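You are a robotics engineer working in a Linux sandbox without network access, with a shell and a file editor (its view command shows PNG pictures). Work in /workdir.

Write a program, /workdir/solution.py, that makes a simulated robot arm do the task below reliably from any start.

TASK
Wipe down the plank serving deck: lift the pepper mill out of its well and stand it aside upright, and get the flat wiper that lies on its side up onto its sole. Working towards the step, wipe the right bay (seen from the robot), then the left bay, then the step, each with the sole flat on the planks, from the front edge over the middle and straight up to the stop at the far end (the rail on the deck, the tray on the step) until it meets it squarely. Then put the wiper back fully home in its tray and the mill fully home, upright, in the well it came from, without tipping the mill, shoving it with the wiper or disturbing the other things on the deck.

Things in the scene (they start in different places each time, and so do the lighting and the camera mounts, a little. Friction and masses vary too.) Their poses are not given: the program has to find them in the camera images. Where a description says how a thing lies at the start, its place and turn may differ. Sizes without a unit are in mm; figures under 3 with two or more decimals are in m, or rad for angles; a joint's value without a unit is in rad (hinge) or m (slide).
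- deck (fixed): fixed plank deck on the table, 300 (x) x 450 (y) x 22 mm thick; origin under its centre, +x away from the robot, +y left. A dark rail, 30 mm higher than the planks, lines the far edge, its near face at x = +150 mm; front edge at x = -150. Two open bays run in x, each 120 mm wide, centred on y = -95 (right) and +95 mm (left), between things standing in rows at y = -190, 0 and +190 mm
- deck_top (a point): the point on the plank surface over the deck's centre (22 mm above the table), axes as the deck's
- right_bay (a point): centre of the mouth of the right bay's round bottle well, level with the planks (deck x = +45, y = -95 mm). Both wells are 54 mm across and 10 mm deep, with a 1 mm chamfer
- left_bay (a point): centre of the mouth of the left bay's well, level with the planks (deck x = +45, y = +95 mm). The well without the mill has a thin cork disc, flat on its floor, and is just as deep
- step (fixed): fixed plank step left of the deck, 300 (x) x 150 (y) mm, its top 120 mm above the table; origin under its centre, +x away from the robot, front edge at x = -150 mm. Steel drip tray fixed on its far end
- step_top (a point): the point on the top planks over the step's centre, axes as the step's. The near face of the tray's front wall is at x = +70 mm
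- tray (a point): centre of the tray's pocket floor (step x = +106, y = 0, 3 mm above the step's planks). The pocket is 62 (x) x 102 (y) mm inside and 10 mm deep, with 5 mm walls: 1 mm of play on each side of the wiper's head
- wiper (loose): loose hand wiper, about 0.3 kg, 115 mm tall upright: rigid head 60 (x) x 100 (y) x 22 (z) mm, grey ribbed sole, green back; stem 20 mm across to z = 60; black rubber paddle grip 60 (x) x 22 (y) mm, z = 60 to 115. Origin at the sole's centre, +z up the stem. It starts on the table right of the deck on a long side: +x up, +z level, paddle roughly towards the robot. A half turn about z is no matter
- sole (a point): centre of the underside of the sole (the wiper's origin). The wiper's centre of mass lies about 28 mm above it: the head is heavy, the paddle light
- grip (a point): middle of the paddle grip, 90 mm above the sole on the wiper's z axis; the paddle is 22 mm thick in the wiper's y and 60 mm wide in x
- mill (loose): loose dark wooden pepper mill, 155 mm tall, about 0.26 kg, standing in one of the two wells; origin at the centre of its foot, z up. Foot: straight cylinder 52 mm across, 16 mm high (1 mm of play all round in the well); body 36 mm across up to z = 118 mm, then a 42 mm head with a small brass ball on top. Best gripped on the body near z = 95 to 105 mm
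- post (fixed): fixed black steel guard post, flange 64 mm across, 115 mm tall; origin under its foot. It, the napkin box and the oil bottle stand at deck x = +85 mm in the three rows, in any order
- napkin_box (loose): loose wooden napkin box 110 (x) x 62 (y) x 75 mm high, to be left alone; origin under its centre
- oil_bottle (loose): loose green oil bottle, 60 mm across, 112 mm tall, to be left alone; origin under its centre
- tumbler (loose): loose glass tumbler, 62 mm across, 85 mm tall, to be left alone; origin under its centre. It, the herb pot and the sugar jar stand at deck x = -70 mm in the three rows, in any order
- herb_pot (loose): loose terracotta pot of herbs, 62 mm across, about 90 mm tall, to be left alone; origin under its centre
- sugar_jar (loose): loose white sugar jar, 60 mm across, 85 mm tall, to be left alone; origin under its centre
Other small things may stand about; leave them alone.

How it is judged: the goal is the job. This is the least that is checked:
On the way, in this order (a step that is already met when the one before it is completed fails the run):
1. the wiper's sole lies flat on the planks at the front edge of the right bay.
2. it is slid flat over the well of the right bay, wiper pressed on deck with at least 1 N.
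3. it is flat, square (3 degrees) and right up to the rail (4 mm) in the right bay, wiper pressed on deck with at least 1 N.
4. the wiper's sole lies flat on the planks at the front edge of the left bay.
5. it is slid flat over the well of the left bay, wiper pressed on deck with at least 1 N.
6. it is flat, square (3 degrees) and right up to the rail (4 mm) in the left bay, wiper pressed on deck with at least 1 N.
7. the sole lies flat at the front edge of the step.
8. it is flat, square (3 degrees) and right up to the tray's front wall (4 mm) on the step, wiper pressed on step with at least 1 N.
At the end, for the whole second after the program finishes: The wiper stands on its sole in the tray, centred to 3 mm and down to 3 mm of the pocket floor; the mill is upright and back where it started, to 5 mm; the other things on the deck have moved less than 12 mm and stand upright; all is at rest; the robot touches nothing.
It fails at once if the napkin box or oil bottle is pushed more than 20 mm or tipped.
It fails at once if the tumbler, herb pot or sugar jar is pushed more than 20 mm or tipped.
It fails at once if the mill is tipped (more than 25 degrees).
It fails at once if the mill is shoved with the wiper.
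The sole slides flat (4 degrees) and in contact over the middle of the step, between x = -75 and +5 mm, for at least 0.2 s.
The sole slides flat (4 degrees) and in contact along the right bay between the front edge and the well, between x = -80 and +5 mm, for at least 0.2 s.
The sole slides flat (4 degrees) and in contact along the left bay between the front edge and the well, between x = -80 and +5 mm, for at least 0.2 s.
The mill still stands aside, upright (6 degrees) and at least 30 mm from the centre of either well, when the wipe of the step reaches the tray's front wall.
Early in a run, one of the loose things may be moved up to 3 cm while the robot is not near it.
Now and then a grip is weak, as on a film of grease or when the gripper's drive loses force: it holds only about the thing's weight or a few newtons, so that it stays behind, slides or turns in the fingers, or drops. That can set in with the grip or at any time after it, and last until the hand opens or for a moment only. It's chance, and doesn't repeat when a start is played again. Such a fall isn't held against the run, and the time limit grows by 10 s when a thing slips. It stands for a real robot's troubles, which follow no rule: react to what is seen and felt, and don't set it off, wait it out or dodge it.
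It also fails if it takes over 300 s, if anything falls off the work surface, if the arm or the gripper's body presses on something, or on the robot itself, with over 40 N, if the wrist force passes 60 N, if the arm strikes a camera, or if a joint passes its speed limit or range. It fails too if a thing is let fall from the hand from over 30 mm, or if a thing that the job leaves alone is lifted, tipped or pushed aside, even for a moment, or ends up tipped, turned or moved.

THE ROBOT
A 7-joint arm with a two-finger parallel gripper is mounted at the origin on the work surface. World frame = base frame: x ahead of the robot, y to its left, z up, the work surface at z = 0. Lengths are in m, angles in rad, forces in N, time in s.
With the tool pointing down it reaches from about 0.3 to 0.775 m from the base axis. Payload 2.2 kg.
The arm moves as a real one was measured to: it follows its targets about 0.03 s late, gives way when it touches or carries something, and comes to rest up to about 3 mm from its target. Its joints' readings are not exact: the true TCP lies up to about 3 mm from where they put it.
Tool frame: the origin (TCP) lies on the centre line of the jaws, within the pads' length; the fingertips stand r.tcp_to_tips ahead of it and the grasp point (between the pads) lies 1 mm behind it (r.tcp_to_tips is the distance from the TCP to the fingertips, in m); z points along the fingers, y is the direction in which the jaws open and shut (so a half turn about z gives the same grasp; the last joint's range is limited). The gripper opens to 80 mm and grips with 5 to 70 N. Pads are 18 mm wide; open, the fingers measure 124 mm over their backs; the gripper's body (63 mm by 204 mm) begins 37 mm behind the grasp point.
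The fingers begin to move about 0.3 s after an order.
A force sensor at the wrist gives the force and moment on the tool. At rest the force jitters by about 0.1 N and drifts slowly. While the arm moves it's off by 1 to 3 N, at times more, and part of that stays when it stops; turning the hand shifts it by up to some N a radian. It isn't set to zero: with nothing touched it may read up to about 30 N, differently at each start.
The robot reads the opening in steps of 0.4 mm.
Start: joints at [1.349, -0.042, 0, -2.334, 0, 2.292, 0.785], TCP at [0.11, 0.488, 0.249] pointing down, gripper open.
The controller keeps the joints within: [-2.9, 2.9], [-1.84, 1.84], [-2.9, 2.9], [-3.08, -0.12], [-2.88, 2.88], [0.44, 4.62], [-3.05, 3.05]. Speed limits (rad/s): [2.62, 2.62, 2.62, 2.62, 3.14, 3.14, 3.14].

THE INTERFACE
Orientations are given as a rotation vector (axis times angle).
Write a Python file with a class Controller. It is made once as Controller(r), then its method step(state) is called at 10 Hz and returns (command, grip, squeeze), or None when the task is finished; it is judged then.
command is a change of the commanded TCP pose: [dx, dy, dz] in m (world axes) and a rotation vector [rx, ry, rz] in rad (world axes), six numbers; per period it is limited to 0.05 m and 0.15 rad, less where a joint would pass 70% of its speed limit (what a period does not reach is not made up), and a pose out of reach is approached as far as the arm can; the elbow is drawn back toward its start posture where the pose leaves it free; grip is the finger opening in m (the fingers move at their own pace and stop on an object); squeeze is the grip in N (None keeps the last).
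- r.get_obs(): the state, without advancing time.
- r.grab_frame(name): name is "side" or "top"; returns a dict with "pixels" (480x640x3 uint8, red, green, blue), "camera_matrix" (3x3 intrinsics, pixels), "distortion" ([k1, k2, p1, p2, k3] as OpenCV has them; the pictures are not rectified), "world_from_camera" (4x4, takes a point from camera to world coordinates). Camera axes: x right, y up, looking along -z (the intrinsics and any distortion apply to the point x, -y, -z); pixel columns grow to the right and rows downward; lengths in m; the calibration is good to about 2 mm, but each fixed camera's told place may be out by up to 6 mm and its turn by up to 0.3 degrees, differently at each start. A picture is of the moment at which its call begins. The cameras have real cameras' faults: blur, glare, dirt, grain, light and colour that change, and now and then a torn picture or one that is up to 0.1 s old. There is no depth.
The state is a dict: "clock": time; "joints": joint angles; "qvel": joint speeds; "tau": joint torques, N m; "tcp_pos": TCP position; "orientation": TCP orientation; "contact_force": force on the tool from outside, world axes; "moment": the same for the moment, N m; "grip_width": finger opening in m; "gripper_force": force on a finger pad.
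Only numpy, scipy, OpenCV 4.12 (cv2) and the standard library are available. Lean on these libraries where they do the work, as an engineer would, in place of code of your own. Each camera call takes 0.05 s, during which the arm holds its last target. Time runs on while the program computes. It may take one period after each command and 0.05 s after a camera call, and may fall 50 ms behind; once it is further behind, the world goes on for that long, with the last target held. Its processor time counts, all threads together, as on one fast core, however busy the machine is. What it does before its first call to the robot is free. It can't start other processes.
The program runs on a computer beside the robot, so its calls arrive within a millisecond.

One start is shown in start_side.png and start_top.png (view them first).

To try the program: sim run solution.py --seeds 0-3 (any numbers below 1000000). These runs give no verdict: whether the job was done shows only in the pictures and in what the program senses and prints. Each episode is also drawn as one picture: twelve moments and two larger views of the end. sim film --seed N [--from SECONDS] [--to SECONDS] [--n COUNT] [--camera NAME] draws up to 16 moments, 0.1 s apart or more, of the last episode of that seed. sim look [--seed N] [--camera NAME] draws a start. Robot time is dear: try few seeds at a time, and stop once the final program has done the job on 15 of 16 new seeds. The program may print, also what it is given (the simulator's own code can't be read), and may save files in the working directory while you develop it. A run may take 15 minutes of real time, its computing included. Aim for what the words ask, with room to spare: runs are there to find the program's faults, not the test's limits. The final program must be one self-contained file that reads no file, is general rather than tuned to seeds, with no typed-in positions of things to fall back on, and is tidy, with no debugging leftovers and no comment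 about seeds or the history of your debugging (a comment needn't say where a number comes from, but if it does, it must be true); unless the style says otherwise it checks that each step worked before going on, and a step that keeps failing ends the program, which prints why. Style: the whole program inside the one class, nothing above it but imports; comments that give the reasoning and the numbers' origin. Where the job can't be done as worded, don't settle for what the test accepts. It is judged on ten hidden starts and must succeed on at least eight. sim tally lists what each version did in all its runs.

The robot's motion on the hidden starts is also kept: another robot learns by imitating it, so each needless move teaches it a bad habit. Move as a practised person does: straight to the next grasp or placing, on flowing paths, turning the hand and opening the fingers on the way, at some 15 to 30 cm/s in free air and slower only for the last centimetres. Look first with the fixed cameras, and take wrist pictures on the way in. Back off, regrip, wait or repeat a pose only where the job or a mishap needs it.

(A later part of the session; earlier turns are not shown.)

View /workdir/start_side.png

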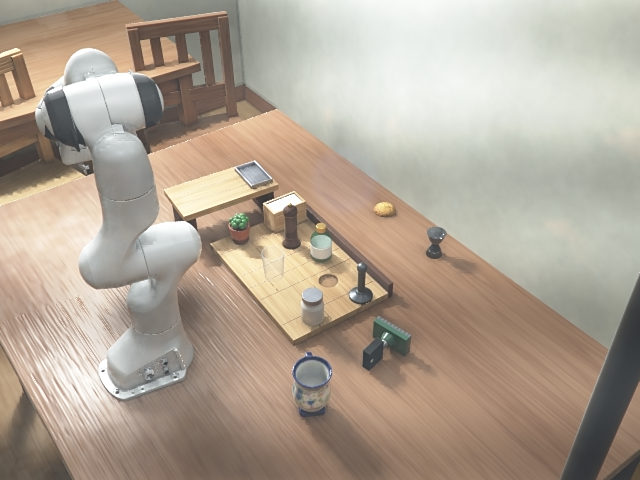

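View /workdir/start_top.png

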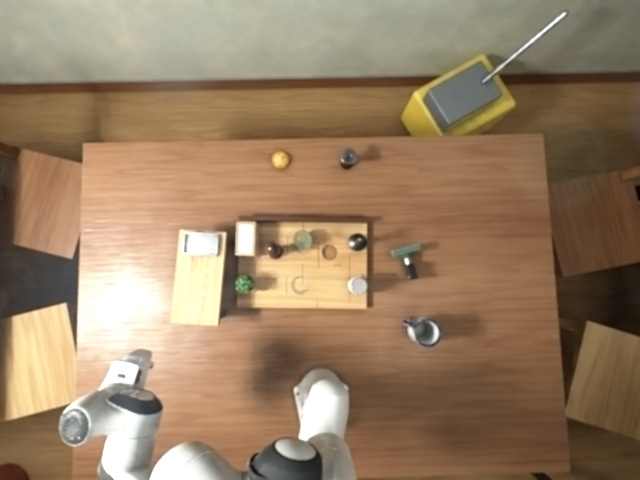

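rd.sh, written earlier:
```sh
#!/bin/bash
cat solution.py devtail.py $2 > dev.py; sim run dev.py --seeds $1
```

```bash
cd /workdir && wc -l solution.py && sed -n 1,480p solution.py
```

```bash
cd /workdir && sed -n 480,1000p solution.py
```

```bash
cd /workdir && cat rd.sh devtail.py f1.py mz.py off.py ed.py; ls; ls -t logs | head -5; sim tally
```

```text
1001 solution.py
from types import SimpleNamespace

import cv2
import numpy as np
from scipy.optimize import least_squares
from scipy.spatial.transform import Rotation


class Controller:
    """Wipes the serving deck, with the hand pointing straight down throughout.

    Seeing: wire-frame models of the things are fitted to the edges in both cameras' pictures.
    Moving: the job is one generator that yields a command per period, so it reads in order.
    Heights and stops are found by touch, since the cameras and the arm are each some mm out.

    A pose is [x, y, z, yaw] in the world. Lengths are in m, except in the wire frames (mm).
    """

    class Mishap(Exception):
        """A step went wrong in a way that another try may mend."""

    class Stuck(Exception):
        """The job cannot go on."""

    PERIOD = 0.1
    UP = np.array([0.0, 0.0, 1.0])
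    TRIES = 4

    # Heights above the table and places on the deck, from the task's description.
    DECK_TOP, WELL_FLOOR, STEP_TOP, TRAY_FLOOR = 0.022, 0.012, 0.120, 0.123
    SOCKET_DEPTH = 0.010        # of the wells and of the tray's pocket alike
    BAY_Y, WELL_X, TRAY_X = 0.095, 0.045, 0.106
    START_X = -0.122            # the 60 mm sole then overlaps the front edge by 2 mm
    OVER_ALL = 0.155            # the tallest thing passed over is the post, 22 + 115 mm

    # The gripper's body begins 38 mm above the TCP, so from above the 155 mm mill can be held no
    # lower than 117 mm; 127 leaves 10 mm. With the paddle held at 98 mm the body passes 21 mm
    # over the post, and the 18 mm pads are still wholly on the paddle.
    MILL_GRIP, WIPER_GRIP = 0.127, 0.098
    OPEN = 0.066                # 12 mm clear of the mill's head on each side

    FREE_SPEED, MILL_SPEED, WIPE_SPEED, TOUCH_SPEED = 0.28, 0.22, 0.16, 0.022
    ACCELERATION = 0.7
    HOVER = 0.007               # feeling for a surface starts this far off: twice the arm's error
    # The arm is a spring of 2 to 3 N/mm, so a target 3 mm inside the planks presses with about
    # 9 N: well over the 1 N asked for, and little for the grip to bear.
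    PRESS_DEPTH, PRESS_FORCE = 0.003, 9.0
    # A leading edge that digs in makes the sole judder, so it is eased by 1 mm in its 60.
    TOE_UP = np.radians(0.9)

    # Touching the rail in both bays showed the arm's readings to be turned by this much about
    # the base against the cameras' world. All poses here are in the readings' frame.
    ARM_TWIST = np.radians(0.26)

    # The wiper's green head and black paddle as boxes (mm). Lying, its origin is taken on the
    # table under the sole, with the paddle towards -x.
    WIPER_PARTS = {"wiper": [((-30, -50, 0), (30, 50, 22)), ((-30, -11, 60), (30, 11, 115))],
                   "lying wiper": [((-22, -50, 0), (0, 50, 60)), ((-115, -11, 0), (-60, 11, 60))]}

    def __init__(self, r):
        self.robot = r
        self.state = None
        self.routine = self.job()
        self.opening, self.squeeze = 0.08, 40.0
        self.target, self.yaw = None, None      # the commanded TCP pose
        self.tilt = self.wanted_tilt = 0.0      # and its toe-up pitch
        self.held_width = None                  # finger opening on the thing held, if any
        self.in_hand = np.zeros(3)              # that thing's origin in the tool frame
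        self.rest_force = self.rest_moment = None   # wrist readings with nothing touched
        self.loads = [0.0, 0.0]                 # size of the last two forces felt
        self.camera_fix = {"side": np.zeros(6), "top": np.zeros(6)}     # turn and shift
        self.deck = self.stair = self.well = self.aside = self.mill = self.wiper = None
        self.wiper_lies, self.step_wiped = True, False
        self.frames_of_boxes = self.box_frames()
        self.astride = False                    # the open fingers may be either side of a thing
        self.lost = False                       # the thing worked on must be looked for again

    def step(self, state):
        self.state = state
        if self.rest_force is not None:
            self.loads = [self.loads[1], np.linalg.norm(self.force())]
        try:
            return next(self.routine), self.opening, self.squeeze
        except StopIteration:
            print("Finished.")
        except self.Stuck as why:
            print(f"Stopped: {why}.")
        return None

    # ------------------------------------------------------------------ the job

    def job(self):
        self.target = np.array(self.state["tcp_pos"])
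        x_axis = self.hand_turn()[:, 0]
        self.yaw = np.arctan2(x_axis[1], x_axis[0])
        self.tare()
        self.survey()
        yield from self.attempt("mill aside", self.stand_mill_aside)
        yield from self.attempt("right bay", self.wipe_bay, -self.BAY_Y)
        yield from self.attempt("left bay", self.wipe_bay, self.BAY_Y)
        yield from self.attempt("step and tray", self.wipe_step_and_stow)
        yield from self.attempt("mill home", self.return_mill)

    def attempt(self, name, action, *arguments):
        """Runs one step until it works. Opening the hand ends a weak grip, so a retry does so."""
        for _ in range(self.TRIES):
            try:
                yield from action(*arguments)
                print(f"{self.state['clock']:.1f} s, {name}: done")
                return
            except self.Mishap as mishap:
                print(f"{self.state['clock']:.1f} s, {name}: {mishap}")
                if self.held_width is not None:
                    last_place = np.r_[self.held_point(), self.yaw]
                    if self.held_width > 0.03:
                        self.mill = last_place
                    else:
                        self.wiper = last_place
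                self.lost = True
                yield from self.release()
        raise self.Stuck(f"'{name}' failed {self.TRIES} times")

    def stand_mill_aside(self):
        if self.lost:
            yield from self.find_mill()
            if self.mill[2] == 0.0 and np.linalg.norm(self.mill[:2] - self.aside[:2]) < 0.02:
                return
        yield from self.take_mill()
        yield from self.carry_mill(self.aside, self.aside + self.HOVER * self.UP)
        if not (yield from self.touch(self.aside, -self.UP)):
            raise self.Mishap("the mill slid in the fingers")
        self.mill = np.r_[self.held_point()[:2], 0.0, 0.0]
        if abs(self.held_point()[2]) > 0.005:
            raise self.Mishap("the mill met the table at the wrong height")
        yield from self.release()

    def wipe_bay(self, y):
        lane = np.r_[self.at(self.deck, 0, y, self.DECK_TOP), self.deck[3]]
        yield from self.wipe(lane, stop_x=0.150)

    def wipe_step_and_stow(self):
        home = self.at(self.stair, self.TRAY_X, 0, self.TRAY_FLOOR)
        lane = np.r_[self.at(self.stair, 0, 0, self.STEP_TOP), self.stair[3]]
        if self.lost:
            yield from self.find_wiper()
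            if self.step_wiped and np.linalg.norm(self.wiper[:3] - home) < 0.003:
                self.recheck_mill()
                return
        # The pocket leaves 1 mm each way. The stroke supplies both measures: x from touching the
        # tray's wall, y from seeing wiper and step with one camera, whose error then drops out.
        # So if the wiper misses the pocket while firmly held, the stroke is what is repeated.
        for _ in range(2):
            yield from self.wipe(lane, stop_x=0.070)
            self.step_wiped = True
            seen = self.see_held_wiper(frames=2)
            if seen is not None:
                # Against where it then seated, this view put the wiper 1 mm too far left.
                left = self.turn(lane[3])[:, 1]
                self.anchor(seen - 0.001 * left, left)
            hop = self.STEP_TOP + 0.030
            route = [self.at(self.stair, 0.032, 0, hop), self.at(self.stair, self.TRAY_X, 0, hop),
                     home + (self.SOCKET_DEPTH + self.HOVER) * self.UP]
            yield from self.move(route, blend=0.012, last_speed=self.TOUCH_SPEED)
            if (yield from self.seat_wiper(home)):
                yield from self.release(meanwhile=self.recheck_mill)
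                return
        raise self.Mishap("the wiper will not go down into the tray")

    def return_mill(self):
        if self.lost:
            yield from self.find_mill()
        if np.linalg.norm(self.mill[:3] - self.well) > 0.004:
            yield from self.take_mill()
            hover = self.well + (self.SOCKET_DEPTH + self.HOVER) * self.UP
            yield from self.carry_mill(self.mill[:3], hover)
            yield from self.seat_mill()
            yield from self.release()
        clear = np.r_[self.target[:2], max(self.target[2], self.WELL_FLOOR + 0.185)]
        yield from self.move([clear])
        self.mill = np.r_[self.well, 0.0]
        seen, score = self.locate(self.look(["side"]), "mill", self.mill, 0.02)
        if score > 0.35 and np.linalg.norm(seen[:3] - self.well) > 0.005:
            raise self.Mishap("the mill is seen off its well")

    # ------------------------------------------------------------------ handling the mill

    def take_mill(self):
        grip = self.mill[:3] + self.MILL_GRIP * self.UP
        self.opening = self.OPEN
        yield from self.reach(grip, self.deck[3], squeeze=40.0)
        yield from self.close(0.033, 0.045)
        self.anchor(self.mill[:3])

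    def carry_mill(self, outside, hover):
        """Between the well and a place off the deck, along the bay and over its end.

        The foot travels 18 mm above the rail. The lift is straight for its first 35 mm, so a
        mill that stays behind has left the fingers before they move sideways and could tip it.
        """
        height = self.DECK_TOP + 0.030 + 0.018
        start = self.held_point()
        route = [np.r_[start[:2], height], np.r_[hover[:2], height], hover]
        x, y, _ = self.within(self.deck, outside)
        bay_y = self.within(self.deck, self.well)[1]
        if abs(y - bay_y) > 0.025:      # too slanting for the bay: leave it before turning
            route.insert(1, self.at(self.deck, 0.165 if x > 0 else -0.135, bay_y, height))
        yield from self.move(route, speed=self.MILL_SPEED, blend=0.024,
                             last_speed=self.TOUCH_SPEED)

    def seat_mill(self):
        """Lowers the mill into its well. If it lands on the rim, a look tells which way to go."""
        for _ in range(3):
            if not (yield from self.touch(self.well, -self.UP, self.SOCKET_DEPTH)):
                raise self.Mishap("the mill slid in the fingers")
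            here = self.held_point()
            if here[2] < self.WELL_FLOOR + 0.003:
                return
            views = self.look(["side"], 2)
            seen, _ = self.locate(views, "mill", np.r_[here, 0.0], 0.02)
            self.anchor(self.refine(views, "mill's foot", seen, may_turn=False)[:3])
            up = (self.SOCKET_DEPTH + self.HOVER) * self.UP
            yield from self.move([np.r_[self.held_point()[:2], self.WELL_FLOOR] + up,
                                  self.well + up])
        yield from self.touch(self.well, -self.UP, self.SOCKET_DEPTH)
        raise self.Mishap("the mill will not go down into its well")

    def recheck_mill(self):
        """Where the hand left the mill is known better than it is seen, unless it has moved."""
        seen, score = self.locate(self.look(), "mill", self.mill, 0.045)
        if score > 0.3 and np.linalg.norm(seen[:2] - self.mill[:2]) > 0.005:
            print(f"The mill has moved by {np.linalg.norm(seen[:2] - self.mill[:2]):.3f} m.")
            self.mill = seen

    def find_mill(self):
        _, self.mill = yield from self.find({"mill": 0.0}, self.mill, least_score=0.35)

    # ------------------------------------------------------------------ handling the wiper

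    def find_wiper(self):
        kind, self.wiper = yield from self.find({"wiper": np.pi / 2, "lying wiper": np.pi},
                                                self.wiper, least_score=0.37)
        self.wiper_lies = kind == "lying wiper"

    def take_wiper(self):
        if self.lost:
            yield from self.find_wiper()
        if self.wiper_lies:
            yield from self.right_wiper()
        else:
            grip = self.wiper[:3] + self.WIPER_GRIP * self.UP
            yield from self.reach(grip, self.nearest_yaw(self.wiper[3]), squeeze=70.0)
        yield from self.close(0.019, 0.025)
        self.anchor(self.wiper[:3])
        seen = self.see_held_wiper()
        if seen is not None:
            self.anchor(seen)
        self.wanted_tilt = self.TOE_UP

    def right_wiper(self):
        """Tips the wiper up over the edge of its sole, the paddle turning between the pads.

        At the least squeeze the pads are a hinge: the heavy head's 0.2 N m turns it easily. The
        hand need not tilt, and it ends in the grasp that the wiping needs.
        """
        # Gripping 4 mm above the paddle's middle keeps its corner 7 mm under the gripper's body.
        back, height = self.WIPER_GRIP, 0.034

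        def grip_pose():
            return np.r_[self.at(self.wiper, -back, -self.room_needed(), height), self.wiper[3]]

        def look_again():
            seen, score = self.locate(self.look(["side"]), "lying wiper", self.wiper, 0.045, 0.35)
            before = grip_pose()
            if score > 0.4 and np.abs((seen - self.wiper) * [1, 1, 1, 0.1]).max() > 0.004:
                print(f"The wiper has moved by {np.linalg.norm((seen - self.wiper)[:2]):.3f} m.")
                self.wiper = seen
            self.opening = 0.080 if self.room_needed() else 0.056
            return grip_pose() - before

        self.opening = self.OPEN
        yield from self.reach(grip_pose()[:3], self.nearest_yaw(self.wiper[3]), squeeze=5.0,
                              on_the_way=look_again)
        yield from self.close(0.019, 0.025)

        edge = np.r_[self.at(self.wiper, 0, -self.room_needed(), 0), self.wiper[3]]
        self.wiper = np.r_[self.at(edge, 0.030, 0, 0), edge[3]]
        self.wiper_lies = False
        self.held_width = None
        periods = 14
        for k in range(1, periods + 1):
            angle = np.pi / 2 * self.ease(k / periods)
            c, s = np.cos(angle), np.sin(angle)
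            # The arc is 2 mm low in the middle, to keep the edge pressed on the table.
            yield self.command(self.at(edge, height * s - back * c, 0,
                                       back * s + height * c - 0.002 * np.sin(2 * angle)))
            if self.obstructed():
                raise self.Mishap("the wiper jammed on its way up")
            # Friction can hold the sole a degree or two off flat. The fingers ease as the arc
            # ends (they are 3 periods late), so that it settles before the firm grip.
            if k == periods - 3:
                self.opening = 0.027
        for _ in range(8):
            if self.state["grip_width"] > 0.024:
                break
            yield self.command(self.target)
        self.opening, self.squeeze = 0.0, 70.0

    def room_needed(self):
        """How far to the right of the lying wiper the hand must keep, to miss the deck's things.

        Low down, the gripper's body (102 mm to each side) must stay 8 mm off the right row,
        which reaches deck y = -221 mm. The open jaws allow 23 mm, and draw the paddle over.
        """
        ends = [self.within(self.deck, self.at(self.wiper, x, 0, 0)) for x in (0, -0.1)]
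        x, y, z = np.transpose(ends)
        if z[0] > 0.1 or x.max() < -0.21 or x.min() > 0.22:
            return 0.0
        overlap = y.max() + 0.102 + 0.008 + 0.221
        facing = np.cos(self.wiper[3] - self.deck[3])
        if overlap > 0.03:
            raise self.Stuck("the wiper lies where the hand cannot get down to it")
        return float(np.clip(overlap, 0.0, 0.023) * np.sign(facing))

    def see_held_wiper(self, frames=1):
        """The sole's place by the side camera, or None if the view is blocked."""
        guess = np.r_[self.held_point(), self.yaw]
        seen, score = self.locate(self.look(["side"], frames), "wiper", guess, 0.02)
        return seen[:3] if score > 0.3 else None

    def route_to(self, lane):
        """Way points for the sole, from where it stands to just above the start of a lane."""
        here = self.held_point()
        x, y, z = self.within(self.deck, here)
        hover = self.at(lane, self.START_X, 0, self.HOVER)
        high = np.r_[hover[:2], self.OVER_ALL]
        if abs(z - self.DECK_TOP) > 0.008:
            return [np.r_[here[:2], self.OVER_ALL], high, hover], 0.08

        # From a bay the wiper goes back along it, low down, where a drop does no harm.
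        low = self.DECK_TOP + 0.016
        bay_y = np.copysign(self.BAY_Y, y)
        lane_y = self.within(self.deck, lane[:3])[1]
        route = [self.at(self.deck, max(x - 0.02, self.START_X), bay_y, low)]
        if lane[2] > 0.1:
            return route + [self.at(self.deck, -0.1, bay_y, self.OVER_ALL), high, hover], 0.06
        if lane_y * bay_y < 0:
            # At x = -146 mm the head passes 15 mm in front of the middle row.
            route += [self.at(self.deck, -0.146, bay_y, low),
                      self.at(self.deck, -0.146, 0.8 * lane_y, low)]
        return route + [np.r_[hover[:2], low], hover], 0.05

    def wipe(self, lane, stop_x):
        """One stroke along a lane (a pose on the planks), from the front edge to its stop."""
        if self.held_width is None:
            yield from self.take_wiper()
        ahead = self.turn(lane[3])[:, 0]
        route, blend = self.route_to(lane)
        yield from self.move(route, lane[3], blend=blend, last_speed=self.TOUCH_SPEED)

        start = self.at(lane, self.START_X, 0, 0)
        landed = yield from self.touch(start, -self.UP)
        if not landed or abs(self.held_point()[2] - lane[2]) > 0.003:
            raise self.Mishap("the wiper has slid in the fingers")
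        self.anchor(start, self.UP)
        seen = self.see_held_wiper()
        if seen is not None:
            # 4 mm at the sole, 98 mm below the pads, is a tilt of 2.3 degrees.
            if abs((seen - self.held_point()) @ ahead) > 0.004:
                raise self.Mishap("the wiper has turned in the fingers")
            self.anchor(seen)

        # The planks are level, so a TCP that leaves its height means a failing grip.
        level = first_level = self.state["tcp_pos"][2]
        pressures = []

        def keep_pressed():
            nonlocal level
            z = self.state["tcp_pos"][2]
            if abs(z - level) > 0.0012 or abs(z - first_level) > 0.003 or self.grip_fades():
                raise self.Mishap("the grip gave way during the stroke")
            pressures.append(self.force()[2])
            level += np.clip(z - level, -0.0003, 0.0003)
            return level - self.PRESS_DEPTH

        end = self.at(lane, stop_x - 0.030, 0, 0)
        yield from self.move([end - self.HOVER * ahead], speed=self.WIPE_SPEED,
                             last_speed=self.TOUCH_SPEED, height=keep_pressed)
        met = yield from self.touch(end, ahead)
        yield self.command(self.target)
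        keep_pressed()
        short = (end - self.held_point()) @ ahead
        if not met or not -0.009 < short < 0.005:
            raise self.Mishap("the wiper did not meet the stop where it should")
        if np.mean(pressures) < 2.5:
            raise self.Mishap("the wiper was not pressed on the planks")
        print(f"Wiped with {np.mean(pressures):.1f} N; "
              f"met the stop {-1000 * short:+.1f} mm from where it was seen.")
        # Pushed back by the stop, the sole gives about 2 mm, which it regains when lifted.
        self.anchor(end + 0.002 * ahead, ahead)

    # ------------------------------------------------------------------ fingers and touch

    def reach(self, grip, yaw, squeeze, on_the_way=None):
        """Takes the empty hand to a grasp from above; the fingers start to shut as it arrives."""
        route, blends = [grip], [0.0]
        if np.linalg.norm((grip - self.target)[:2]) > 0.015:
            # At a height of 0.19 the fingers pass over everything.
            route, blends = [np.r_[grip[:2], max(grip[2] + 0.09, 0.19)], grip], [0.08]
            if self.astride:
                route.insert(0, np.r_[self.target[:2], max(self.target[2] + 0.06, 0.19)])
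                blends.insert(0, 0.04)
        path = self.plan(route, yaw, self.FREE_SPEED, blends)
        for k in range(len(path)):
            left = len(path) - k
            # The last look is as late as can be before the hand comes between camera and thing.
            if on_the_way and np.linalg.norm(path[k, :2] - path[-1, :2]) < 0.15:
                share = self.ease(np.arange(1, left + 1) / (0.6 * left))
                path[k:] += np.outer(share, on_the_way())
                on_the_way = None
            if left <= 2:
                self.opening, self.squeeze = 0.0, squeeze
            yield self.command(path[k, :3], path[k, 3])
            if self.loads[1] > 18.0:
                yield self.command(self.state["tcp_pos"] + 0.005 * self.UP)
                yield from self.move([self.target + 0.03 * self.UP])
                raise self.Mishap("the hand met something on its way in")

    def close(self, narrowest, widest):
        """Waits for the shutting fingers and checks what they hold."""
        for _ in range(16):
            before = self.state["grip_width"]
            yield self.command(self.target)
            width = self.state["grip_width"]
            if width < narrowest or (width < widest and (width >= before or not self.grip_fades())):
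                break
        if not narrowest <= width <= widest or self.grip_fades():
            raise self.Mishap(f"no firm grasp (the fingers are {1000 * width:.0f} mm apart)")
        self.held_width = width
        self.tare()

    def release(self, meanwhile=None):
        """Opens the fingers, and in the 0.3 s they take to start, takes the load off the arm."""
        free_width = max(self.state["grip_width"] + 0.008, 0.045 if self.lost else 0.0)
        self.opening, self.held_width, self.in_hand = self.OPEN, None, np.zeros(3)
        self.astride = True
        yield self.command(self.target + np.clip(self.state["tcp_pos"] - self.target, -0.005, 0.005))
        if meanwhile:
            meanwhile()
        for _ in range(15):
            if self.state["grip_width"] > min(free_width, self.OPEN - 0.002):
                break
            yield self.command(self.target)
        self.wanted_tilt = 0.0
        self.tare()

    def touch(self, point, direction, depth=0.0):
        """Creeps the held thing towards a surface expected at point; True once it has stopped.

        Single force readings are unsure, so a touch is a stall with the target pulling ahead,
        confirmed by the force or by a second stall. Until the last `depth` before the point,
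        the thing is also steered onto the line through it.
        """
        stride = self.TOUCH_SPEED * self.PERIOD
        readings, stalls = [], 0
        for k in range(int(((point - self.held_point()) @ direction + 0.009) / stride) + 2):
            readings.append(np.r_[self.state["contact_force"], self.state["moment"]])
            miss = point - self.held_point()
            gap = miss @ direction
            steer = 0.4 * (miss - gap * direction) * [1, 1, 0] if gap > depth else 0.0
            yield self.command(self.target + stride * direction + steer)
            self.check_held()
            progress = gap - (point - self.held_point()) @ direction
            pull = (self.target - self.state["tcp_pos"]) @ direction
            stalls = stalls + 1 if k > 0 and progress < 0.4 * stride and pull > 0.0012 else 0
            usual = np.median(readings[:-1] or readings, axis=0)
            resistance = (usual[:3] - self.state["contact_force"]) @ direction
            if stalls > 1 or (stalls and resistance > 2.5):
                if direction[2] < 0 and len(readings) > 3:      # the best zero the sensor gets
                    self.rest_force, self.rest_moment = usual[:3], usual[3:]
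                return True
```

```text
                return True
        return False

    def seat_wiper(self, home):
        """Lowers the wiper into the tray; True once it stands firmly on the pocket's floor.

        If it lands on the rim, the wrist's moment tells on which side it is borne, and it is
        slid away from that side until it sinks in.
        """
        rim = np.inf
        for _ in range(30):
            if self.held_point()[2] < rim - 0.0015:
                if not (yield from self.touch(home, -self.UP, self.SOCKET_DEPTH)):
                    raise self.Mishap("the wiper slid in the fingers")
                rim = self.held_point()[2]
                if rim < home[2] + 0.0025:
                    return True
            # The sensor's moments were found to be about the wrist, 0.21 m above the TCP.
            arm = self.held_point() - self.state["tcp_pos"] - 0.21 * self.UP
            moment = self.state["moment"] - self.rest_moment - np.cross(arm, self.force())
            side = np.cross(self.UP, moment)
            away = -0.0008 * side / (np.linalg.norm(side) + 1e-9)
            yield self.command(np.r_[(self.target + away)[:2], self.state["tcp_pos"][2] - 0.002])
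            self.check_held()
        return False

    def check_held(self):
        if self.held_width is not None and self.state["grip_width"] < self.held_width - 0.004:
            raise self.Mishap("it has slipped out of the fingers")

    def obstructed(self):
        """A sliding sole gives single spikes of 25 N, so an obstacle must be felt twice running."""
        return min(self.loads) > 20.0

    def grip_fades(self):
        return self.state["gripper_force"] < 0.6 * self.squeeze

    def tare(self):
        self.rest_force = np.array(self.state["contact_force"])
        self.rest_moment = np.array(self.state["moment"])

    def force(self):
        return self.state["contact_force"] - self.rest_force

    def hand_turn(self):
        return Rotation.from_rotvec(self.state["orientation"]).as_matrix()

    def held_point(self):
        """The held thing's origin (the TCP if none) as the arm's joints now put it."""
        return self.state["tcp_pos"] + self.hand_turn() @ self.in_hand

    def anchor(self, point, axis=None):
        """Notes that the held thing is now at point, or is so at least along one axis.

        This takes up both its seat in the fingers and the local error between arm and cameras.
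        """
        miss = point - self.held_point()
        if axis is not None:
            miss = (miss @ axis) * axis
        self.in_hand = self.in_hand + miss @ self.hand_turn()

    # ------------------------------------------------------------------ motion

    def command(self, target, yaw=None):
        """The change of pose that takes the commanded TCP to target."""
        before = self.attitude(self.yaw, self.tilt - self.lean(self.target))
        shift = target - self.target
        self.target, self.yaw = np.array(target), self.yaw if yaw is None else yaw
        self.tilt += np.clip(self.wanted_tilt - self.tilt, -0.004, 0.004)
        after = self.attitude(self.yaw, self.tilt - self.lean(self.target))
        return np.r_[shift, (after * before.inv()).as_rotvec()]

    @staticmethod
    def lean(target):
        """At 0.29 m from the base the elbow is at its limit, so there the wrist leans outwards."""
        return np.clip(3.5 * (0.31 - np.linalg.norm(target[:2])), 0.0, 0.1)

    @staticmethod
    def attitude(yaw, tilt):
        return Rotation.from_euler("xyz", [np.pi, -tilt, yaw])

    def move(self, route, yaw=None, speed=FREE_SPEED, blend=0.05, last_speed=0.0, height=None):
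        """Takes the held thing (or the TCP) along a route; height() may override the TCP's z."""
        start = self.held_point()
        path = self.plan(route, self.yaw if yaw is None else yaw, speed, blend, last_speed)
        lowest = -np.inf
        for x, y, z, turn in path:
            z = height() if height else max(z, min(lowest, self.target[2]))
            sinking = z < self.target[2] - 0.001
            yield self.command(np.array([x, y, z]), turn)
            self.check_held()
            if self.held_width is not None and sinking and self.force()[2] > self.PRESS_FORCE:
                # It has landed early, so it hangs lower than it did; the caller will find that.
                yield self.command(self.state["tcp_pos"])
                return
            if self.obstructed():
                raise self.Stuck("the hand or its load ran into something")
            if self.held_width is not None and self.grip_fades() and not height:
                moved = self.held_point() - start
                if np.linalg.norm(moved[:2]) < 0.006 and moved[2] < 0.035:
                    yield from self.touch(start, -self.UP)
                    raise self.Mishap("the grip went weak at the lift")
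                # Further on, the best place for it is the goal; it may hang 25 mm low by then.
                lowest = path[-1, 2] + 0.025

    def plan(self, route, yaw, speed, blend, last_speed=0.0):
        """The TCP's pose at each period along a route whose corners are rounded off."""
        offset = self.attitude(yaw, self.wanted_tilt).apply(self.in_hand)
        corners = [self.target]
        for point in route:
            if np.linalg.norm(point - offset - corners[-1]) > 0.001:
                corners.append(point - offset)
        if len(corners) == 1:
            return np.array([np.r_[self.target, yaw]])
        legs = np.diff(corners, axis=0)
        lengths = np.linalg.norm(legs, axis=1)
        ways = legs / lengths[:, None]
        room = 0.5 * lengths
        room[[0, -1]] = 0.9 * lengths[[0, -1]]
        t = np.linspace(0, 1, 30)[:, None]
        curve = [corners[0]]
        for i, (corner, radius) in enumerate(zip(corners[1:-1], np.resize(blend, len(legs)))):
            curve.extend(corner - (1 - t) ** 2 * min(radius, room[i]) * ways[i]
                         + t ** 2 * min(radius, room[i + 1]) * ways[i + 1])
        curve = np.array(curve + [corners[-1]])

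        # The speed is capped in the bends and at the ends, and changes at a bounded rate between.
        run = np.r_[0, np.linalg.norm(np.diff(curve, axis=0), axis=1).cumsum()]
        s = np.linspace(0, run[-1], 150)
        points = self.resample(s, run, curve)
        bend = np.linalg.norm(np.gradient(np.gradient(points, s, axis=0), s, axis=0), axis=1)
        cap = np.minimum(speed ** 2, 1.5 * self.ACCELERATION / (bend + 1e-6))
        cap[[0, -1]] = 0.0, last_speed ** 2
        cap = np.minimum(cap, last_speed ** 2 + self.ACCELERATION * (s[-1] - s))    # a soft arrival
        v = np.sqrt((cap + 2 * self.ACCELERATION * np.abs(s[:, None] - s)).min(axis=1))
        times = np.r_[0, (2 * np.diff(s) / (v[1:] + v[:-1])).cumsum()]
        periods = int(np.ceil(max(times[-1], 1.8 * abs(yaw - self.yaw)) / self.PERIOD))
        share = np.arange(periods + 1) / periods
        poses = np.c_[self.resample(share * times[-1], times, points),
                      self.yaw + (yaw - self.yaw) * self.ease(share / 0.75)]

        # The arm rings at about 3 Hz, which a mean over three periods does not excite.
        onward = np.r_[ways[-1] * last_speed * self.PERIOD, 0.0]
        poses = np.vstack([poses[:1], poses, poses[-1] + onward, poses[-1] + 2 * onward])
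        poses = (poses[:-2] + poses[1:-1] + poses[2:]) / 3
        return poses[:-1] if last_speed else poses

    def nearest_yaw(self, yaw):
        """A half turn gives the same grasp; this is the one nearer to the way the deck faces."""
        return self.deck[3] + (yaw - self.deck[3] + np.pi / 2) % np.pi - np.pi / 2

    @staticmethod
    def resample(where, known, rows):
        return np.column_stack([np.interp(where, known, column) for column in rows.T])

    @staticmethod
    def ease(share):
        share = np.clip(share, 0, 1)
        return share * share * (3 - 2 * share)

    @staticmethod
    def turn(yaw):
        return Rotation.from_rotvec([0, 0, yaw]).as_matrix()

    def at(self, pose, x, y, z):
        return pose[:3] + self.turn(pose[3]) @ [x, y, z]

    def within(self, pose, point):
        return (point - pose[:3]) @ self.turn(pose[3])

    # ------------------------------------------------------------------ finding the things

    def survey(self):
        """Finds everything from the start pose, and with it the two cameras' own errors."""
        views = self.look(frames=3)     # the exposure flickers; a mean of three is steady
        found = {}

        def seek(kind, guess, reach, swing, least_score):
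            poses, score = self.search(views, kind, guess, reach, swing, slack=5)
            if score < least_score:
                raise self.Stuck(f"the {kind} cannot be made out in the pictures")
            found[kind] = [self.refine([view], kind, pose) for view, pose in zip(views, poses)]
            return found[kind][0]

        # The deck is sought all over the arm's reach, the rest on its stated sides of the deck.
        deck = seek("deck", np.array([0.54, 0, 0, 0]), 0.2, 0.22, 0.17)
        seek("step", np.r_[self.at(deck, 0, 0.36, 0), deck[3]], 0.13, 0.2, 0.15)
        seek("lying wiper", np.r_[self.at(deck, 0.05, -0.38, 0), deck[3]], 0.15, 0.7, 0.35)
        found["robot's foot"] = [self.locate([view], "robot's foot", np.zeros(4), 0.024)[0]
                                 for view in views]
        poses = self.adjust(views, found)
        self.deck, self.wiper = poses["deck"], poses["lying wiper"]
        # The wiper will be lined up with the tray by the side camera, so that one places the step.
        self.stair = self.refine(views[:1], "step", poses["step"])

        wells = [np.r_[self.at(self.deck, self.WELL_X, y, self.WELL_FLOOR), 0.0]
                 for y in (-self.BAY_Y, self.BAY_Y)]
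        scores = [self.search(views, "mill", well, 0.004, 0)[1] for well in wells]
        if max(scores) < 0.25:
            raise self.Stuck("the mill is not seen in either well")
        self.mill = wells[np.argmax(scores)]
        self.well = self.mill[:3]
        self.aside = self.free_place(views[1])

    def adjust(self, views, found):
        """Solves for the things' poses and both cameras' errors together.

        Alone, a camera misplaces things by up to 15 mm. Here both must agree on every thing and
        put the robot's foot at the origin. The unknowns are small, so one Jacobian serves.
        """
        edges = {kind: [self.edges(view, kind, pose, 0.7) for view, pose in zip(views, poses)]
                 for kind, poses in found.items()}
        # Standard deviations of the told turn and place: 0.4 of their stated limits.
        prior = np.tile(0.4 * np.repeat([np.radians(0.3), 0.006], 3), 2)

        def apply(x):
            self.camera_fix = {"side": x[:6], "top": x[6:12]}
            poses = {kind: found[kind][0] + np.insert(x[12 + 3 * i:15 + 3 * i], 2, 0.0)
                     for i, kind in enumerate(found)}
            return {**poses, "robot's foot": np.array([0, 0, 0, self.ARM_TWIST])}

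        def misses(x):
            poses = apply(x)
            return np.concatenate([self.misses(view, edges[kind][i], poses[kind])
                                   for kind in found for i, view in enumerate(views)])

        size = 12 + 3 * len(found)
        first = misses(np.zeros(size))
        slopes = np.transpose([(misses(1e-5 * e) - first) / 1e-5 for e in np.eye(size)])
        # An edge's pieces err together, so each counts as if good to only 0.8 pixel.
        pull = np.diag(np.r_[0.8 / prior, np.ones(size - 12)])
        weights, x = np.ones(len(first)), np.zeros(size)
        for _ in range(8):
            x = -np.linalg.lstsq(np.vstack([slopes * weights[:, None], pull]),
                                 np.r_[first * weights, np.zeros(size)], rcond=None)[0]
            weights = (1 + ((first + slopes @ x) / 0.3) ** 2) ** -0.5
        return apply(x)

    def free_place(self, view):
        """The nearest bare bit of table beyond either end of the mill's bay, within reach.

        On the deck the mill would be in the way of the gripper's body. Bare table is where hue
        and brightness are like their surroundings' median; hue counts most, as shadows keep it.
        """
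        cell = 0.005
        x, y = np.meshgrid(np.arange(-0.4, 0.4, cell), np.arange(-0.45, 0.45, cell), indexing="ij")
        world = np.dstack([x, y, np.full_like(x, 0.02)]) @ self.turn(self.deck[3]).T + self.deck[:3]
        colour = cv2.remap(cv2.GaussianBlur(np.log(view.picture), (0, 0), 1),
                           self.project(view, world).astype(np.float32), None, cv2.INTER_LINEAR,
                           borderMode=cv2.BORDER_REPLICATE)
        look = colour @ np.array([[6, 0, 0], [-6, 6, 1], [0, -6, 0]])
        look = np.clip(40 * (look - np.median(look, axis=(0, 1))) + 128, 0, 255).astype(np.uint8)
        odd = np.linalg.norm(look - cv2.medianBlur(look, 41).astype(float), axis=2) / 40
        odd[(x > -0.17) & (x < 0.185)] = 0      # the deck itself
        odd = cv2.dilate(odd, cv2.getStructuringElement(cv2.MORPH_ELLIPSE, (19, 19)))

        # The foot (radius 26 mm) stands 20 mm behind the rail, or 35 mm clear of the wiper's way.
        radius = np.linalg.norm(world[..., :2], axis=2)
        allowed = (np.isclose(x, 0.21) | np.isclose(x, -0.24)) & (radius > 0.32) & (radius < 0.75)
        allowed &= (y > -0.25) & (y < np.where(x > 0, 0.2, 0.1))     # away from the step
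        if not allowed.any():
            raise self.Stuck("there is no place within reach to stand the mill")
        well = self.within(self.deck, self.well)
        cost = np.abs(x - well[0]) + 0.5 * np.abs(y - well[1]) + 0.25 * np.minimum(odd, 1.5) ** 2
        return world[allowed][cost[allowed].argmin()] * [1, 1, 0]

    def find(self, kinds, near, least_score):
        """Looks for a thing after a mishap: close by at first, then widely with the arm away.

        kinds maps each way it may rest to the yaw to be searched either side.
        """
        self.lost = False
        first = next(iter(kinds))
        guess = np.r_[near[:2], self.surface(near, first), near[3]]
        pose, score = self.locate(self.look(["side"], 2), first, guess, 0.04, min(kinds[first], 0.3))
        if score > least_score and abs(self.surface(pose, first) - pose[2]) < 0.004:
            return first, pose

        bearing = np.arctan2(near[1], near[0]) + 0.7
        lookout = np.array([0.45 * np.cos(bearing), 0.45 * np.sin(bearing), 0.32])
        yield from self.move([np.r_[self.target[:2], 0.32], lookout], blend=0.03)
        self.astride = False
        views = self.look(frames=3)
        best = (least_score, None, None)
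        for kind, swing in kinds.items():
            for z in (0.0, self.DECK_TOP, self.WELL_FLOOR if kind == "mill" else self.STEP_TOP):
                pose, score = self.locate(views, kind, np.r_[near[:2], z, near[3]], 0.2, swing)
                if score > best[0] and abs(self.surface(pose, kind) - z) < 0.004:
                    best = (score, kind, pose)
        if best[1] is None:
            raise self.Stuck(f"the {first} is not to be seen in a pose it can be grasped in")
        return best[1:]

    def surface(self, pose, kind):
        """The height of what a thing at that place stands on."""
        if kind == "mill" and np.linalg.norm(pose[:2] - self.well[:2]) < 0.008:
            return self.WELL_FLOOR
        on_step = self.within(self.stair, pose[:3])[:2]
        if np.linalg.norm(on_step - [self.TRAY_X, 0]) < 0.006:
            return self.TRAY_FLOOR
        if (np.abs(on_step) < [0.15, 0.075]).all():
            return self.STEP_TOP
        if (np.abs(self.within(self.deck, pose[:3])[:2]) < [0.15, 0.225]).all():
            return self.DECK_TOP
        return 0.0

    # ------------------------------------------------------------------ fitting wire frames

    def look(self, names=("side", "top"), frames=1):
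        """A view per camera. Contrast is judged in ratios; a pedestal tames those in the dark."""
        shots = [[self.robot.grab_frame(name) for name in names] for _ in range(frames)]
        views = []
        for name, series in zip(names, zip(*shots)):
            mean = np.mean([shot["pixels"] for shot in series], axis=0, dtype=np.float32)
            views.append(SimpleNamespace(
                name=name, picture=mean + 0.5 * mean.mean() + 1,
                matrix=series[0]["camera_matrix"], distortion=series[0]["distortion"],
                mount=self.turn(self.ARM_TWIST) @ series[0]["world_from_camera"][:3] * [1, -1, -1, 1],
                trust=1.0 if name == "side" else 0.5))      # the top camera is the more blurred
        return views

    def camera(self, view):
        """The corrected turn (OpenCV's axes) and place of a view's camera."""
        fix = self.camera_fix[view.name]
        return cv2.Rodrigues(fix[:3])[0] @ view.mount[:3, :3], view.mount[:3, 3] + fix[3:]

    def project(self, view, points):
        turn, eye = self.camera(view)
        pixels, _ = cv2.projectPoints(((points - eye) @ turn).reshape(-1, 3), np.zeros(3),
                                      np.zeros(3), view.matrix, view.distortion)
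        return pixels.reshape(points.shape[:-1] + (2,))

    def locate(self, views, kind, guess, reach, swing=0.0):
        """A thing's pose within reach (m) and swing (rad) of a guess, and how well it matches."""
        poses, score = self.search(views, kind, guess, reach, swing)
        return self.refine(views, kind, poses[0], may_turn=swing > 0), score

    def search(self, views, kind, guess, reach, swing, slack=1):
        """Coarse search: the wire frame is slid over each picture, redrawn as seen from above.

        Edges are matched by direction (as doubled angles, so dark-on-light equals light-on-dark).
        They score about 0.3 to 0.6 on the thing and 0.2 elsewhere; the wiper's green and black
        add up to 0.5. The views may disagree by `slack` cells, and each gets its own pose.
        """
        cell = 0.003
        frame = self.wire_frame(kind, self.UP, guess)[:, :3]
        plane = guess[2] + frame[:, 2].mean()
        radius = np.linalg.norm(frame[:, :2], axis=1).max()
        margin = int((radius + np.ptp(frame[:, 2]) + 0.01) / cell)
        span = int(reach / cell)
        steps = int(np.ceil(swing * radius / (2 * cell)))
        yaws = guess[3] + np.linspace(-swing, swing, 2 * steps + 1)
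        parts = [self.box(*part)[:, :3] for part in self.WIPER_PARTS.get(kind, [])]
        maps = []
        for view in views:
            corner = np.r_[guess[:2] - (span + margin) * cell, plane]
            field = self.overhead(view, corner, cell, 2 * (span + margin) + 1)[..., :2 + len(parts)]
            eye = self.camera(view)[1]

            def cells(points, yaw):
                rays = points @ self.turn(yaw).T + guess[:3] - eye
                return (eye + rays * (plane - eye[2]) / rays[..., 2:] - guess[:3])[..., :2] / cell

            scores = []
            for yaw in yaws:
                ends = cells(self.visible(view, kind, np.r_[guess[:3], yaw]), yaw) + margin
                lines = np.zeros((2 * margin + 1, 2 * margin + 1, 2), np.float32)
                angles = 2 * np.arctan2(*(ends[:, 1] - ends[:, 0]).T[::-1])
                for (a, b), angle in zip(np.round(ends).astype(int), angles):
                    cv2.line(lines, a, b, (np.cos(angle), np.sin(angle)))
                layers = [lines / np.count_nonzero(lines.any(axis=2))]
                for part in parts:
                    outline = cv2.convexHull(np.round(cells(part, yaw) + margin).astype(np.int32))
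                    patch = cv2.fillConvexPoly(np.zeros(lines.shape[:2], np.float32), outline, 1)
                    layers.append(0.25 * patch / patch.sum())
                template = np.dstack(layers).astype(np.float32)
                scores.append(cv2.matchTemplate(field, template, cv2.TM_CCORR))
            maps.append(scores)

        kernel = np.ones((slack, slack))
        total = np.mean([[cv2.dilate(score, kernel) for score in scores] for scores in maps], axis=0)
        k, row, column = np.unravel_index(total.argmax(), total.shape)
        top, left = max(row - slack + 1, 0), max(column - slack + 1, 0)
        poses = []
        for scores in maps:
            best = cv2.minMaxLoc(scores[k][top:row + slack, left:column + slack])[3]
            shift = (np.add(best, [left, top]) - span) * cell
            poses.append(np.r_[guess[:2] + shift, guess[2], yaws[k]])
        return poses, total.max()

    def overhead(self, view, corner, cell, size):
        """A level square redrawn from above: edge direction (two layers), greenness, darkness."""
        turn, eye = self.camera(view)
        to_camera = turn.T @ np.c_[[cell, 0, 0], [0, cell, 0], corner - eye]
        grid = cv2.initUndistortRectifyMap(view.matrix, view.distortion, np.linalg.inv(to_camera),
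                                           np.eye(3), (size, size), cv2.CV_32FC1)
        flat = cv2.remap(view.picture, *grid, cv2.INTER_LINEAR, borderMode=cv2.BORDER_REPLICATE)
        flat = cv2.GaussianBlur(np.log(flat), (0, 0), 0.7)
        gx, gy = cv2.Sobel(flat, -1, 1, 0), cv2.Sobel(flat, -1, 0, 1)
        energy = (gx * gx + gy * gy).sum(axis=2)
        edges = np.dstack([(gy * gy - gx * gx).sum(axis=2), -2 * (gx * gy).sum(axis=2)])
        edges /= (energy + 0.5 * cv2.blur(energy, (21, 21)) + 0.015)[..., None]
        edges -= cv2.blur(edges, (15, 15))      # takes out the wood's grain
        tints = np.dstack([(flat[..., 1] - flat[..., 0]) / 0.15, -flat[..., 1] / 0.4])
        return np.dstack([edges, np.tanh(tints - cv2.blur(tints, (51, 51)))])

    def refine(self, views, kind, pose, may_turn=True):
        """Fine fit: moves the wire frame onto the nearest edges, with narrowing attention."""
        axes = np.eye(4)[[0, 1, 3] if may_turn and kind != "mill" else [0, 1]]
        for spread in (1.5, 1.0, 0.7):
            edges = [self.edges(view, kind, pose, spread) for view in views]
            tries = np.array([np.concatenate([self.misses(view, found, pose + nudge)
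                                              for view, found in zip(views, edges)])
                              for nudge in (np.zeros(4), *(1e-4 * axes))])
            slopes = (tries[1:] - tries[0]).T / 1e-4
            fit = least_squares(lambda x: tries[0] + slopes @ x, np.zeros(len(axes)),
                                lambda x: slopes.copy(), loss="cauchy", f_scale=0.2, x_scale=0.002)
            pose = pose + fit.x @ axes
        return pose

    def edges(self, view, kind, pose, spread):
        """For each piece of the wire frame, the picture's edge within about `spread` pixels."""
        pieces = self.visible(view, kind, pose)
        ends = self.project(view, pieces @ self.turn(pose[3]).T + pose[:3])
        along, middle = ends[:, 1] - ends[:, 0], ends.mean(axis=1)
        normal = along[:, ::-1] * [1, -1] / np.linalg.norm(along, axis=1)[:, None]
        across = np.arange(-16, 17) * 0.25
        grid = (middle[:, None, None] + across[:, None] * normal[:, None, None]
                + np.linspace(-0.42, 0.42, 7)[:, None, None] * along[:, None, None])
        strips = cv2.remap(view.picture, grid.reshape(-1, len(across), 2).astype(np.float32), None,
                           cv2.INTER_CUBIC, borderMode=cv2.BORDER_REPLICATE)
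        profile = strips.reshape(len(pieces), 7, len(across), 3).mean(axis=1)
        profile /= profile.mean(axis=1, keepdims=True)
        slope = np.linalg.norm(profile[:, 4:] - profile[:, :-4], axis=2)
        before, here, after, across = slope[:, :-2], slope[:, 1:-1], slope[:, 2:], across[3:-3]
        merit = (here >= before) * (here > after) * np.sqrt(here) / np.exp((across / spread) ** 2 / 2)
        peak = np.arange(len(pieces)), merit.argmax(axis=1)
        a, b, c = before[peak], here[peak], after[peak]
        offset = across[peak[1]] + np.clip(0.125 * (a - c) / np.minimum(a - 2 * b + c, -1e-9), -1, 1)
        return SimpleNamespace(points=pieces.mean(axis=1), normal=normal,
                               place=(middle * normal).sum(axis=1) + offset,
                               weight=view.trust * (merit[peak] > 0) * b / (b + 0.1))

    def misses(self, view, edges, pose):
        """Weighted distances, in pixels, from the wire frame at pose to the edges found."""
        pixels = self.project(view, edges.points @ self.turn(pose[3]).T + pose[:3])
        return edges.weight * ((pixels * edges.normal).sum(axis=1) - edges.place)

    def visible(self, view, kind, pose):
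        """The pieces' ends, of those that border a face turned to the camera and are not end-on."""
        eye = self.within(pose, self.camera(view)[1])
        sight = eye / np.linalg.norm(eye)
        frame = self.wire_frame(kind, sight, pose)
        rays = eye - frame[:, :3]
        facing = np.maximum((frame[:, 6:9] * rays).sum(axis=1), (frame[:, 9:] * rays).sum(axis=1))
        length = np.linalg.norm(np.cross(frame[:, 3:6] - frame[:, :3], sight), axis=1)
        return frame[(facing > 0) & (length > 0.007), :6].reshape(-1, 2, 3)

    def box_frames(self):
        """The angular things' wire frames. Sizes are the task's, but for the rail's width and the
        step's thickness, which were measured in the pictures."""
        box, ring = self.box, self.ring
        head, paddle = self.WIPER_PARTS["wiper"]
        frames = {
            "deck": [box((-150, -225, 0), (150, 225, 22), lambda x, y, z: x < 149 or z > 21),
                     box((150, -225, 0), (164, 225, 52), lambda x, y, z: z > 51 or abs(y) > 224),
                     ring((45, 95, 22), 27.5, self.UP), ring((45, -95, 22), 27.5, self.UP)],
            "step": [box((-150, -75, 102), (150, 75, 120)),
                     box((70, -56, 120), (142, 56, 133), lambda x, y, z: z > 132)],
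            "wiper": [box(*head), box(*paddle, lambda x, y, z: z < 114)],   # the hand hides its top
            "lying wiper": [box(*part) for part in self.WIPER_PARTS["lying wiper"]]}
        return {kind: np.vstack(rows) for kind, rows in frames.items()}

    def wire_frame(self, kind, sight, pose):
        """Short edge pieces as rows: two ends (m) and the normals of the two faces that meet."""
        if kind in self.frames_of_boxes:
            return self.frames_of_boxes[kind]
        line = self.line
        if "mill" in kind:      # a round thing's outline depends on where it is seen from
            across = np.cross(self.UP, sight + [1e-6, 0, 0])
            across /= np.linalg.norm(across)
            sunk = 10 if abs(pose[2] - self.WELL_FLOOR) < 0.003 else 0
            body = np.arange(38, 111 if kind == "mill" else 57, 18)[:, None] * self.UP
            rows = [self.ring((0, 0, sunk), 26),
                    line(body + 18 * across, sight), line(body - 18 * across, sight)]
            if kind == "mill":
                angles = np.linspace(-0.2, np.pi + 0.2, 7)[:, None]
                head = np.cos(angles) * across + np.sin(angles) * np.cross(sight, across)
                rows.append(line(131 * self.UP + 21 * head, sight))
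            return np.vstack(rows)
        # The robot's foot plate, traced from the mean of many pictures. From above its front is
        # seen, from the side its back and near edge.
        half = np.array([(-156, 0), (-154, 24), (-148, 48), (-135, 70), (-108, 75), (-81, 80),
                         (-54, 85), (-27, 90), (0, 95), (14, 89), (24, 77), (32, 67), (48, 57),
                         (63, 41), (73, 20), (76, 0)])
        outline = np.vstack([half, half[-2::-1] * [1, -1]])
        pieces = line(np.c_[outline, np.full(len(outline), 10)], self.UP)
        x, y = (pieces[:, :2] + pieces[:, 3:5]).T / 2
        return pieces[x > -0.06 if sight[2] > 0.9 else (x < -0.135) | (x < 0.02) & (y * sight[1] > 0)]

    @staticmethod
    def line(points, face, other_face=None):
        faces = [np.broadcast_to(f, (len(points) - 1, 3))
                 for f in (face, face if other_face is None else other_face)]
        return np.hstack([points[:-1] / 1000, points[1:] / 1000, *faces])

    def ring(self, centre, radius, face=None):
        angles = np.linspace(0, 2 * np.pi, 13)
        out = np.c_[np.cos(angles), np.sin(angles), np.zeros(13)]
        return self.line(centre + 1.02 * radius * out, out[1:] + out[:-1] if face is None else face)

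    def box(self, low, high, keep=lambda x, y, z: True):
        """A box's edges in pieces of about 20 mm; keep() picks edges by their middles."""
        bounds, axes, rows = np.array([low, high], float), np.eye(3), []
        for k in range(3):
            i, j = (k + 1) % 3, (k + 2) % 3
            run = np.linspace(*bounds[:, k], max(1, round(np.ptp(bounds[:, k]) / 20)) + 1)
            for a, b in np.ndindex(2, 2):
                points = np.outer(run, axes[k]) + bounds[a, i] * axes[i] + bounds[b, j] * axes[j]
                if keep(*points.mean(axis=0)):
                    rows.append(self.line(points, (2 * a - 1) * axes[i], (2 * b - 1) * axes[j]))
```

```text
#!/bin/bash
cat solution.py devtail.py $2 > dev.py; sim run dev.py --seeds $1

Base=Controller
class Controller(Base):
    def __init__(self,r):
        super().__init__(r); self.log=[]; self.frames=[]; self.raw=[]
        outer=self
        class P:
            def grab_frame(s,n):
                f=r.grab_frame(n); outer.raw.append((n,f)); return f
        self.robot=P()
    def tag(self):
        g=self.routine; n=[]
        while g is not None and hasattr(g,'gi_code'): n.append(g.gi_code.co_name); g=g.gi_yieldfrom
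        return n[-1]
    def look(self,*a,**k):
        self.raw=[]; v=super().look(*a,**k); fr={}
        for n,f in self.raw: fr.setdefault(n,[]).append(f)
        self.frames.append(('',self.state,fr)); return v
    def locate(self,views,kind,guess,*a):
        p,s=super().locate(views,kind,guess,*a)
        if 'foot' not in kind: print('   . %.1f %s %d score %.2f d'%(self.state['clock'],kind,len(views),s),((p-guess)*[1e3,1e3,1e3,57.3]).round(1),'hand',(self.in_hand*1e3).round(1))
        self.frames[-1]=(kind,)+self.frames[-1][1:3]+((guess,p,dict(self.camera_fix)),)
        return p,s
    def survey(self):
        super().survey(); print('   . deck',self.deck.round(3),'step',self.stair.round(3),'wiper',self.within(self.deck,self.wiper[:3]).round(3),round(self.wiper[3]-self.deck[3],2),'well',self.within(self.deck,self.well).round(4),'aside',self.within(self.deck,self.aside).round(3))
    def seat_wiper(self,home):
        t=self.state['clock']; ok=yield from super().seat_wiper(home)
        print('   . seat',ok,'%.1f s'%(self.state['clock']-t),((self.held_point()-home)@self.turn(self.yaw)*1e3).round(1),self.force().round(1)); return ok
    def seat_mill(self):
        t=self.state['clock']; yield from super().seat_mill()
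        print('   . seat mill %.1f s'%(self.state['clock']-t),((self.held_point()-self.well)@self.turn(self.yaw)*1e3).round(1),self.force().round(1))
    def move(self,route,*a,**k):
        n=len(self.log); yield from super().move(route,*a,**k)
        if k.get('height'):
            L=self.log[n+2:]; F=np.array([l['contact_force'] for l in L])-self.rest_force; M=np.array([l['moment'] for l in L])-self.rest_moment
            print('   . stroke Fz %.1f sd %.1f min %.1f mu %.2f cop %.0f'%(F[:,2].mean(),F[:,2].std(),F[:,2].min(),-F[:,0].mean()/F[:,2].mean(),1e3*(-.308*F[:,0].mean()-M[:,1].mean())/F[:,2].mean()))
    def tamper(self,out): return out
    def step(self,s):
        try: out=super().step(s)
        except Exception:
            import traceback; print(traceback.format_exc()); out=None
        if out is None:
            import pickle,time; fn='logs/%d.pkl'%time.time_ns(); pickle.dump((self.log,self.frames,dict(deck=self.deck,stair=self.stair,well=self.well)),open('/workdir/'+fn,'wb'))
            q=np.array([l['joints'] for l in self.log]); print(fn,'q4min %.2f'%q[:,3].min(), 'q4max %.2f'%q[:,3].max()); return None
        self.log.append(dict(s,cmd=self.target.copy(),tag=self.tag(),cR=self.attitude(self.yaw,self.tilt).as_rotvec(),held=self.held_point(),sq=self.squeeze,op=self.opening))
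        return self.tamper(out)
Dev=Controller
class Controller(Dev):
    # wrong beliefs stand in for things moved by 3 cm
    def survey(self):
        super().survey(); self.wiper=self.wiper+[.018,.024,0,.12]
    def recheck_mill(self):
        self.mill=self.mill+[-.02,.02,0,0]; super().recheck_mill()
import pickle,sys,numpy as np,cv2
from solution import *
from off import R
T=[]
for fn in sys.argv[1:]:
  log,fr,info=pickle.load(open(fn,'rb'))
  for f in [f for f in fr if f[0]=='mill']:
   for n in f[2]:
    c=Controller(R(f[2])); c.camera_fix=f[3][2]; v=c.look([n],len(f[2][n]))[0]; pose=f[3][1]
    u=c.project(v,f[3][0][None,:3]+[0,0,.07])[0].astype(int); Z=5; sl=np.s_[u[1]-45:u[1]+45,u[0]-35:u[0]+35]
    g=cv2.resize(np.mean([a['pixels'] for a in f[2][n]],0).astype(np.uint8)[sl][...,::-1],None,fx=Z,fy=Z,interpolation=cv2.INTER_CUBIC)
    for a in c.project(v,c.visible(v,'mill',pose).mean(1)+pose[:3]): cv2.circle(g,((a-u+[35.5,45.5])*Z-.5).round().astype(int),2,(0,0,255),-1)
    cv2.putText(g,'%.1f'%f[1]['clock'],(5,20),0,.7,(255,0,0),2); T.append(g)
while len(T)%5: T.append(T[0]*0)
cv2.imwrite('pics/o.png',np.vstack([np.hstack(T[i:i+5]) for i in range(0,len(T),5)]))
import numpy as np,time,sys
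from view import load
from solution import Controller
np.set_printoptions(precision=3,suppress=True,linewidth=170)
class R:
    def __init__(s,d): s.d=d; s.k={'side':0,'top':0}
    def grab_frame(s,n): s.k[n]+=1; return s.d[n][(s.k[n]-1)%len(s.d[n])]
class C(Controller):
    def search(s,views,kind,*a,**k):
        o=super().search(views,kind,*a,**k); s.sc.append(round(float(o[1]),2)); return o
if __name__=='__main__':
  for i in range(16):
    c=C(R(load(i))); c.sc=[]; t=time.process_time(); c.survey()
    print(i,c.sc,c.deck,c.within(c.deck,c.well)[:2]*1e3,c.within(c.deck,c.aside)[:2],round(c.room_needed(),3),round(time.process_time()-t,2))
s=open('solution.py').read()
def rep(a,b):
    global s
    assert s.count(a)>=1,a
    s=s.replace(a,b)
def between(a,b,new):
    global s
    i=s.index(a); j=s.index(b,i); s=s[:i]+new+s[j:]
def save(): open('solution.py','w').write(s)
cal.py
cal2.py
crops.py
data
dev.py
devtail.py
ed.py
exp.py
exp_body.py
f1.py
grab.py
logs
mz.py
off.py
ortho.py
pics
pitch.py
rd.sh
res.pkl
show.py
solution.py
start_side.png
start_top.png
t1.py
t2.py
t3.py
t4.py
t5.py
view.py
vis.py
wz.py
1799223251374782166.pkl
1799223250811475237.pkl
1799223250575803576.pkl
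1799223219344560968.pkl
1799223212482442802.pkl
version 1, grab.py: 2 runs, on seeds 0-1; peak wrist force 0 N, highest fall 0 mm, largest shift of a thing to be left alone 0 mm
version 2, grab.py: 14 runs, on seeds 2-15; peak wrist force 0 N, highest fall 0 mm, largest shift of a thing to be left alone 0 mm
version 3, exp.py: 1 runs, on seeds 1; peak wrist force 17 N, highest fall 0 mm, largest shift of a thing to be left alone 164 mm
version 4, dev.py: 2 runs, on seeds 0-1; peak wrist force 12 N, highest fall 0 mm, largest shift of a thing to be left alone 166 mm
version 5, dev.py: 4 runs, on seeds 1-4; peak wrist force 15 N, highest fall 0 mm, largest shift of a thing to be left alone 166 mm
version 6, dev.py: 4 runs, on seeds 1-4; peak wrist force 12 N, highest fall 0 mm, largest shift of a thing to be left alone 42 mm
version 7, dev.py: 6 runs, on seeds 5-10; peak wrist force 14 N, highest fall 0 mm, largest shift of a thing to be left alone 1 mm
version 8, dev.py: 2 runs, on seeds 11-12; peak wrist force 13 N, highest fall 0 mm, largest shift of a thing to be left alone 204 mm
version 9, dev.py: 3 runs, on seeds 13-15; peak wrist force 13 N, highest fall 0 mm, largest shift of a thing to be left alone 1 mm
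The program as it stands hasn't run.
```

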